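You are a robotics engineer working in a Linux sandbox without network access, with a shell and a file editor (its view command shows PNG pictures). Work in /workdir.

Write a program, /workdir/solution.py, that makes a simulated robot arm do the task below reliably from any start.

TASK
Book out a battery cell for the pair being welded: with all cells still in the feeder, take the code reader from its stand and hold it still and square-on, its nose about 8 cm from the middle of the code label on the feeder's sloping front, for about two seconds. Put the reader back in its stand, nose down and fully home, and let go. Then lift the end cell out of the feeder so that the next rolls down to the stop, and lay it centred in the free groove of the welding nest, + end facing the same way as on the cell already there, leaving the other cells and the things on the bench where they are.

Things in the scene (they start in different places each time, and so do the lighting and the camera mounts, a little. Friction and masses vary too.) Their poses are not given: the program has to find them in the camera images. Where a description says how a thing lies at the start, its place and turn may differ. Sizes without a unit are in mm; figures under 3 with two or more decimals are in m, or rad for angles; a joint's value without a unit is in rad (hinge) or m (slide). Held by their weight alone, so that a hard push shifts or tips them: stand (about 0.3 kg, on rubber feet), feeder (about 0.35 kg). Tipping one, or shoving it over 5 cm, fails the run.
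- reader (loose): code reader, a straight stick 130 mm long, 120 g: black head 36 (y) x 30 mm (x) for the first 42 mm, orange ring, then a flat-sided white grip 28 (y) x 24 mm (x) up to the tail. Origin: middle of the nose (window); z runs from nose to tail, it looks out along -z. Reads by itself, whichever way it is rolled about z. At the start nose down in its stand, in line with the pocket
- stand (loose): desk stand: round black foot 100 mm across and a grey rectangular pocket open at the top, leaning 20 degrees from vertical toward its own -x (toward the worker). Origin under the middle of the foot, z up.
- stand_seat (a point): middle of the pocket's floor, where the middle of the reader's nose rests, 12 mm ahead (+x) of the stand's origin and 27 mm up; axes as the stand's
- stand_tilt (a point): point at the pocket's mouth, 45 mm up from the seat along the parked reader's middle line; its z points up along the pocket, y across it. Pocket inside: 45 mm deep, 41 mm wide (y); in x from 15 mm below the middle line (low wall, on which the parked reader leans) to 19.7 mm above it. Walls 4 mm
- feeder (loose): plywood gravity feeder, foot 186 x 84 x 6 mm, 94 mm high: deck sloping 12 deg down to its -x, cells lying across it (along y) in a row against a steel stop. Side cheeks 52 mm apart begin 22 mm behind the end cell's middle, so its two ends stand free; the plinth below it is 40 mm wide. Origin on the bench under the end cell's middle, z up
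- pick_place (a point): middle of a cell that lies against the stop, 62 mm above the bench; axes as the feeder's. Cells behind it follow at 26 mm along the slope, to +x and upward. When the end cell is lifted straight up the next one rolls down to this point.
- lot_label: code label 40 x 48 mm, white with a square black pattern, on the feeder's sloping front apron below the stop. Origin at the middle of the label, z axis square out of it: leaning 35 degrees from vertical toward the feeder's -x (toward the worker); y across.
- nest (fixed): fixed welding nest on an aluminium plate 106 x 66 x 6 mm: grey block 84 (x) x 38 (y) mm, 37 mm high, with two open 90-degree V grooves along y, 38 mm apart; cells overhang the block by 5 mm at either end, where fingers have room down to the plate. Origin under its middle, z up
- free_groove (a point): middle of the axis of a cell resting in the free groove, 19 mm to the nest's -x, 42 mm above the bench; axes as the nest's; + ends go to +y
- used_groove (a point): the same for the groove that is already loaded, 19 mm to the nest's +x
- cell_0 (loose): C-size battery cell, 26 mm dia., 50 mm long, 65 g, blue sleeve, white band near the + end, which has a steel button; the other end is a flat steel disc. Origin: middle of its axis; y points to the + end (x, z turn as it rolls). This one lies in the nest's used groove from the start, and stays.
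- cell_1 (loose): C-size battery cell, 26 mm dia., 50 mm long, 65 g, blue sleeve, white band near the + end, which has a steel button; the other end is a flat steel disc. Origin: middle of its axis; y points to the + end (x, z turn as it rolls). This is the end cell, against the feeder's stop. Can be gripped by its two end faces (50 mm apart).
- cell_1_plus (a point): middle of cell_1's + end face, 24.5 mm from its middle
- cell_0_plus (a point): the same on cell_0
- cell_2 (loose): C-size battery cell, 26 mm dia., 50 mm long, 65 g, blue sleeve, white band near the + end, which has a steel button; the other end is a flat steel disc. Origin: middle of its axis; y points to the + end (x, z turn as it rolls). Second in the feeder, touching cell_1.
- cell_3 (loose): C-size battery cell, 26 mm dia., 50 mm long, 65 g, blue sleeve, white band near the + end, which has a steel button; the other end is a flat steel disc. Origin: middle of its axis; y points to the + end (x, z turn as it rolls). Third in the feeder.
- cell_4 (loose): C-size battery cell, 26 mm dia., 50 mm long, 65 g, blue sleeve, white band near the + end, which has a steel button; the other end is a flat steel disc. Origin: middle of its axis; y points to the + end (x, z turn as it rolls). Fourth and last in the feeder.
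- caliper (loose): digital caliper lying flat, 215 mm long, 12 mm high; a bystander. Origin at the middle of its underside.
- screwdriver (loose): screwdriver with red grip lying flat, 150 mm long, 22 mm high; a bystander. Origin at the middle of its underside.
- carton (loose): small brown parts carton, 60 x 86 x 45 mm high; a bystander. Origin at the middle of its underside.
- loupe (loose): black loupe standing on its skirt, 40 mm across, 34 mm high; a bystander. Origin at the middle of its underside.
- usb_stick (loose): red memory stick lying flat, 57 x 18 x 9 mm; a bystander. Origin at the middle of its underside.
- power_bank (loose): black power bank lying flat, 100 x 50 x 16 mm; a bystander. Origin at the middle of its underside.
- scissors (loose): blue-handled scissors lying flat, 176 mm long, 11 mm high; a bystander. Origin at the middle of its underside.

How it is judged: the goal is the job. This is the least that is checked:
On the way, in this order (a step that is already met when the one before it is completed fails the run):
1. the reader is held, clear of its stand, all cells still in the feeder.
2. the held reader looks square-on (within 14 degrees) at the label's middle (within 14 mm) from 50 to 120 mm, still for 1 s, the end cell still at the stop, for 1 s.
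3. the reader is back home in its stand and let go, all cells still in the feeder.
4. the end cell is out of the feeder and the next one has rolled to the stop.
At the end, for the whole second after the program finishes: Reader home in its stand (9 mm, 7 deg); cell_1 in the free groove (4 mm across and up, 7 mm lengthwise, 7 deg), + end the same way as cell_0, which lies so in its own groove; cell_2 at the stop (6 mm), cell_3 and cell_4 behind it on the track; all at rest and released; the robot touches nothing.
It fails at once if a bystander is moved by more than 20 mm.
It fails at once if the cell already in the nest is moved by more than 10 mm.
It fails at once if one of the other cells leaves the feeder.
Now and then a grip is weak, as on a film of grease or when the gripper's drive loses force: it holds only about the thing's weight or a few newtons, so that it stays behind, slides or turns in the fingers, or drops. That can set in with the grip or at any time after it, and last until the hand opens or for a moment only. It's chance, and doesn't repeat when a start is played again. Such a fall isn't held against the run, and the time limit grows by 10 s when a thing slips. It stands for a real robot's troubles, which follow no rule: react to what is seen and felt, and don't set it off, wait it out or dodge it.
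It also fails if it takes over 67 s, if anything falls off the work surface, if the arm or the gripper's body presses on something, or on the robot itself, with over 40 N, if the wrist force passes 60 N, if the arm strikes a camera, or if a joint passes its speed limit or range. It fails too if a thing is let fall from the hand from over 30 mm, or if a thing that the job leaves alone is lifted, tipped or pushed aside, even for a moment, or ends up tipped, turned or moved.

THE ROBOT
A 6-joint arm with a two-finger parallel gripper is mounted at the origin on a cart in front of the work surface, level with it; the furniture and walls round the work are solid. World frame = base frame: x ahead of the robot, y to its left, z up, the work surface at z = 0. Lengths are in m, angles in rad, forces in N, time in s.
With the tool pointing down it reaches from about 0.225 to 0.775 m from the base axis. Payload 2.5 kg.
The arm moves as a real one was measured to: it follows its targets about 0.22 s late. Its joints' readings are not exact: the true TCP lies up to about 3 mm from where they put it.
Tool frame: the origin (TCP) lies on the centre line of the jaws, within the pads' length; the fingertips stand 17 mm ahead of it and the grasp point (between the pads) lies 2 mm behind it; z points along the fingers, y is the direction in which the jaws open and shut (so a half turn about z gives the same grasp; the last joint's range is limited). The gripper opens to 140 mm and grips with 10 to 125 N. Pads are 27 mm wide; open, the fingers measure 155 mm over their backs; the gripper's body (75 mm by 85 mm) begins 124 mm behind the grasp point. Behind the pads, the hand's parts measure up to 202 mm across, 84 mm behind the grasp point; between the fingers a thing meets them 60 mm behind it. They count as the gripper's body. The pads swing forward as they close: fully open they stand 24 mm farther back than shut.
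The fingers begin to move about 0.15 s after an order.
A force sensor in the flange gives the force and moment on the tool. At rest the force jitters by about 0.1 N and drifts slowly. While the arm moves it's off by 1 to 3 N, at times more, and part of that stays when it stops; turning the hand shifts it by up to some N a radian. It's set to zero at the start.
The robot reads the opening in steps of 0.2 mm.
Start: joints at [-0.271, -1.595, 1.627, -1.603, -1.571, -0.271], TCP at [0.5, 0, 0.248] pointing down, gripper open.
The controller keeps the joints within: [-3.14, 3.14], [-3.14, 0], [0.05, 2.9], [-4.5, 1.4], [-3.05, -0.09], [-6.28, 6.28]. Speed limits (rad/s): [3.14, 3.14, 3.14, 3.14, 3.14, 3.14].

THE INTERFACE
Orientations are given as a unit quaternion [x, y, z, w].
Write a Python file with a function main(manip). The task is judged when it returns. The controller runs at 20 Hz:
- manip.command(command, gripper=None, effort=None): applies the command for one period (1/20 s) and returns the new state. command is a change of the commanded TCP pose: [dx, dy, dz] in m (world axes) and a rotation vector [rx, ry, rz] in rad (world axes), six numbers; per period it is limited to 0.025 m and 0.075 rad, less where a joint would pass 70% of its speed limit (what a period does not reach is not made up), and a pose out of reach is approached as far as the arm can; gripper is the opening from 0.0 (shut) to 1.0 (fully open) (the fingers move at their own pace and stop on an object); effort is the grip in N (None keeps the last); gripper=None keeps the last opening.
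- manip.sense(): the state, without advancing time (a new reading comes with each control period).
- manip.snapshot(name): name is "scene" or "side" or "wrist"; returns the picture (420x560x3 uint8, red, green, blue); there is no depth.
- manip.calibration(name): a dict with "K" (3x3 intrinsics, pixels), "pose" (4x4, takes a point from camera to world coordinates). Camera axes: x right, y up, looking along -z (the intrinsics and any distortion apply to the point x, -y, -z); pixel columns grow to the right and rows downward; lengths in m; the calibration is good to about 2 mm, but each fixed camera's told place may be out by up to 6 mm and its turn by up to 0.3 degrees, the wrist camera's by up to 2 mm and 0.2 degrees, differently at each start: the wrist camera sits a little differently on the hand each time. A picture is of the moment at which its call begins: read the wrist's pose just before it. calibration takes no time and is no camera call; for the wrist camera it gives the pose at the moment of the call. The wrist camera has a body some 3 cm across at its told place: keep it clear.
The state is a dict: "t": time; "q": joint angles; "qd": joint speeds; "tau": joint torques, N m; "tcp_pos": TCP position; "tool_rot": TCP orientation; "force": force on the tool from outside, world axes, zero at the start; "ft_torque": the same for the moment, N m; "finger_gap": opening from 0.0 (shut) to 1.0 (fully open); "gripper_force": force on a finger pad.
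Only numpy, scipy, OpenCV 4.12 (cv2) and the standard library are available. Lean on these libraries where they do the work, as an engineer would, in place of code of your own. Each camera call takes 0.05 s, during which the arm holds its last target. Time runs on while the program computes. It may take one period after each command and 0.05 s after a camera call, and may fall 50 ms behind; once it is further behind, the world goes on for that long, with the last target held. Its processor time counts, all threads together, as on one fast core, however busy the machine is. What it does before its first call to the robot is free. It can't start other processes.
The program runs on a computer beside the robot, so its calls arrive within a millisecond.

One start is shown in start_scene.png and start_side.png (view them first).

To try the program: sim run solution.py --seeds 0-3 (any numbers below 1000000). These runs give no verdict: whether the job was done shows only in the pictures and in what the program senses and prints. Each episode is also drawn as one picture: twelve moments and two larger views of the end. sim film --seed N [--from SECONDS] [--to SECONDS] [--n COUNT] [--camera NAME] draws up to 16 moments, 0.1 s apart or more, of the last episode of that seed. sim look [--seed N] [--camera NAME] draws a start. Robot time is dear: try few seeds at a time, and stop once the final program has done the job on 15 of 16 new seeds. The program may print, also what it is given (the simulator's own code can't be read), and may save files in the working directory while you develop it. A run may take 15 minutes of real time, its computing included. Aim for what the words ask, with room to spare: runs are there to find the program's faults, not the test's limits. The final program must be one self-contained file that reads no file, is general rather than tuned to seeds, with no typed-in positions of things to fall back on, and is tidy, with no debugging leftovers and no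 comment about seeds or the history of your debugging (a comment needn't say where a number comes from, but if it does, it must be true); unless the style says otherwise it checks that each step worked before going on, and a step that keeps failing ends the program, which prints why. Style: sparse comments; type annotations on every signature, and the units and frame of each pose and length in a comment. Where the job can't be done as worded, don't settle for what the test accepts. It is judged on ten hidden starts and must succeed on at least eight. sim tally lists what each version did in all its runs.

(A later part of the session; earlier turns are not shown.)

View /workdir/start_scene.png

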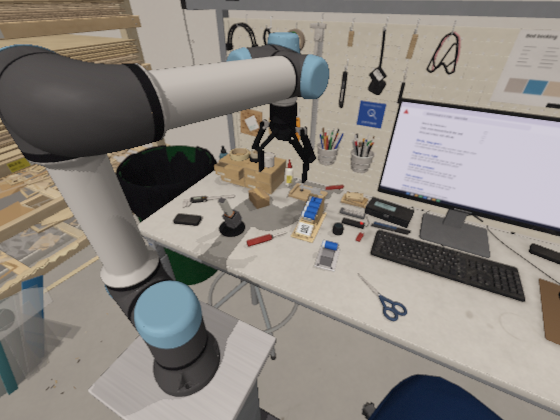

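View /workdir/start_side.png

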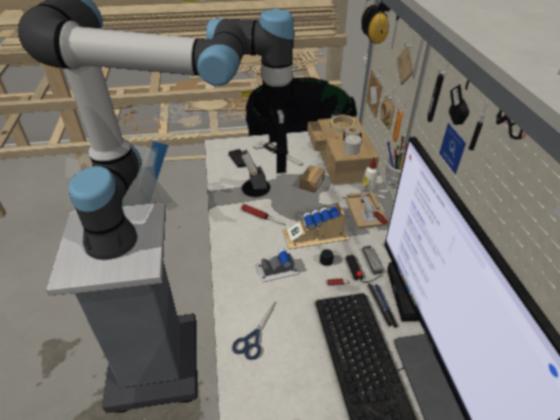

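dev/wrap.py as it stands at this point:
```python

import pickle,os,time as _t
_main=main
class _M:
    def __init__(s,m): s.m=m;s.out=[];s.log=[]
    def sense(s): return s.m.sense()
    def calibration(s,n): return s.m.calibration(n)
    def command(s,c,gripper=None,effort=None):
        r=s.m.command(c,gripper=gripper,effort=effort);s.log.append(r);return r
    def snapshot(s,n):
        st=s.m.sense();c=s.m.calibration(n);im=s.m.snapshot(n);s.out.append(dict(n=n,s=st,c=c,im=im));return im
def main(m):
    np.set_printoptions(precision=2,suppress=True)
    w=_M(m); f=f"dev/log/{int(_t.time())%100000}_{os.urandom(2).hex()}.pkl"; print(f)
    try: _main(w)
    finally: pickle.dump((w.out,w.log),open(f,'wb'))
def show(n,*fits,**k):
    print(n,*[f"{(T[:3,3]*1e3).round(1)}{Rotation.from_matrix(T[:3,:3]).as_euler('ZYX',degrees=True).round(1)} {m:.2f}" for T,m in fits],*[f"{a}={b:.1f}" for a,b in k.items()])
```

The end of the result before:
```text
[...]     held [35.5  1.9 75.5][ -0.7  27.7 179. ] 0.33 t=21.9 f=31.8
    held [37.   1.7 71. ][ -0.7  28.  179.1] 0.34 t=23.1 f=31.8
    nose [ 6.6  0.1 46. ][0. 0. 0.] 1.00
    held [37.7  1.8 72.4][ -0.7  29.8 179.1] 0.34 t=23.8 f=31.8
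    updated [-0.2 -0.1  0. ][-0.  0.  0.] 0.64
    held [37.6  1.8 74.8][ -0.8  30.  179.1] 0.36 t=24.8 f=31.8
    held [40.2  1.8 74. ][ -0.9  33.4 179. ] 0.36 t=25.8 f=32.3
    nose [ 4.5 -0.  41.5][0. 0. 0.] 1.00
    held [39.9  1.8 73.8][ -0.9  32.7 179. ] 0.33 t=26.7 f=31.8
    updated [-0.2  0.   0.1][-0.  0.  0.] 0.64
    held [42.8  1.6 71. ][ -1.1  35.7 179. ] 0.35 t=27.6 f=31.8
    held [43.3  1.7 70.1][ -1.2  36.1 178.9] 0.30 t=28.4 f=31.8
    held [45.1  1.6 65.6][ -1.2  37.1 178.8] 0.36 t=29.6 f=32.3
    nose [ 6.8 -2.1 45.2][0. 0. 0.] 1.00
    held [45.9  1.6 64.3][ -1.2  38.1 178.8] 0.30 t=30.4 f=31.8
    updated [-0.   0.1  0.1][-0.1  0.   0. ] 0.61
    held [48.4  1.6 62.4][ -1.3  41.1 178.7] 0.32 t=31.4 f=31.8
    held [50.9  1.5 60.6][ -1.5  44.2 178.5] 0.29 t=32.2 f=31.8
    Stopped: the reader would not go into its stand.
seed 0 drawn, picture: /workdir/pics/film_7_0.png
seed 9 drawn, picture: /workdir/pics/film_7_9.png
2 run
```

```bash
cd /workdir; cat > dev/u.py <<'E'
import pickle,sys,glob
exec(open('/workdir/solution.py').read())
np.set_printoptions(precision=2,suppress=True)
def mk(o):
    s=o['s'];T=np.eye(4);T[:3,:3]=Rotation.from_quat(s['tool_rot']).as_matrix();T[:3,3]=s['tcp_pos']
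    v=View(o['im'],o['c']['K'],o['c']['pose'],T,s['finger_gap']*.14);v.t=s['t'];return v
def load(f): return [mk(o) for o in pickle.load(open(glob.glob(f'/workdir/dev/log/*{f}*')[0],'rb'))[0]]
def draw(v,m,T,h=90,Z=3,c=None,dots=True):
    p,px,n=v.outline(m,T); 
    c=np.array(c if c is not None else px.mean(0) if len(px) else [280,210]).astype(int)
    im=cv2.copyMakeBorder(v.image[...,::-1],h,h,h,h,0)
    im=cv2.resize(im[c[1]:c[1]+2*h,c[0]:c[0]+2*h],None,fx=Z,fy=Z,interpolation=cv2.INTER_CUBIC)
    im=(255*(im/255)**.7).astype(np.uint8)
    if dots:
      for q in (px-c+h+.5)*Z-.5: cv2.circle(im,tuple(int(a) for a in np.round(q)),1,(0,255,0),-1)
    return im
def sheet(out,n=3,f='m0'):
    out=list(out)
    while len(out)%n: out.append(out[0]*0)
    cv2.imwrite(f'/workdir/dev/{f}.png',np.vstack([np.hstack(out[i:i+n]) for i in range(0,len(out),n)]))
def fmt(T): return f"{(T[:3,3]*1e3).round(1)}{Rotation.from_matrix(T[:3,:3]).as_euler('ZYX',degrees=True).round(1)}"
E
cat > dev/t4.py <<'E'
from u import *
out=[]
H=pose(y=.0015)@inv(reader_grip(np.radians(20)))
print(fmt(H))
for f in('bc35','3d7f'):
    V=load(f)
    for i in (5,7,8): out.append(draw(V[i],READER,V[i].tool@H))
V=[v for v in load('bc35') if .045<v.gap<.05]
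for v in V[:3]: out.append(draw(v,CELL,v.tool@pose(y=.0015)@inv(CELL_GRIP)))
sheet(out)
E
python3 dev/t4.py
```

View /workdir/dev/m0.png

```text
[28.7  1.5 78.9][  0.  20. 180.]
```

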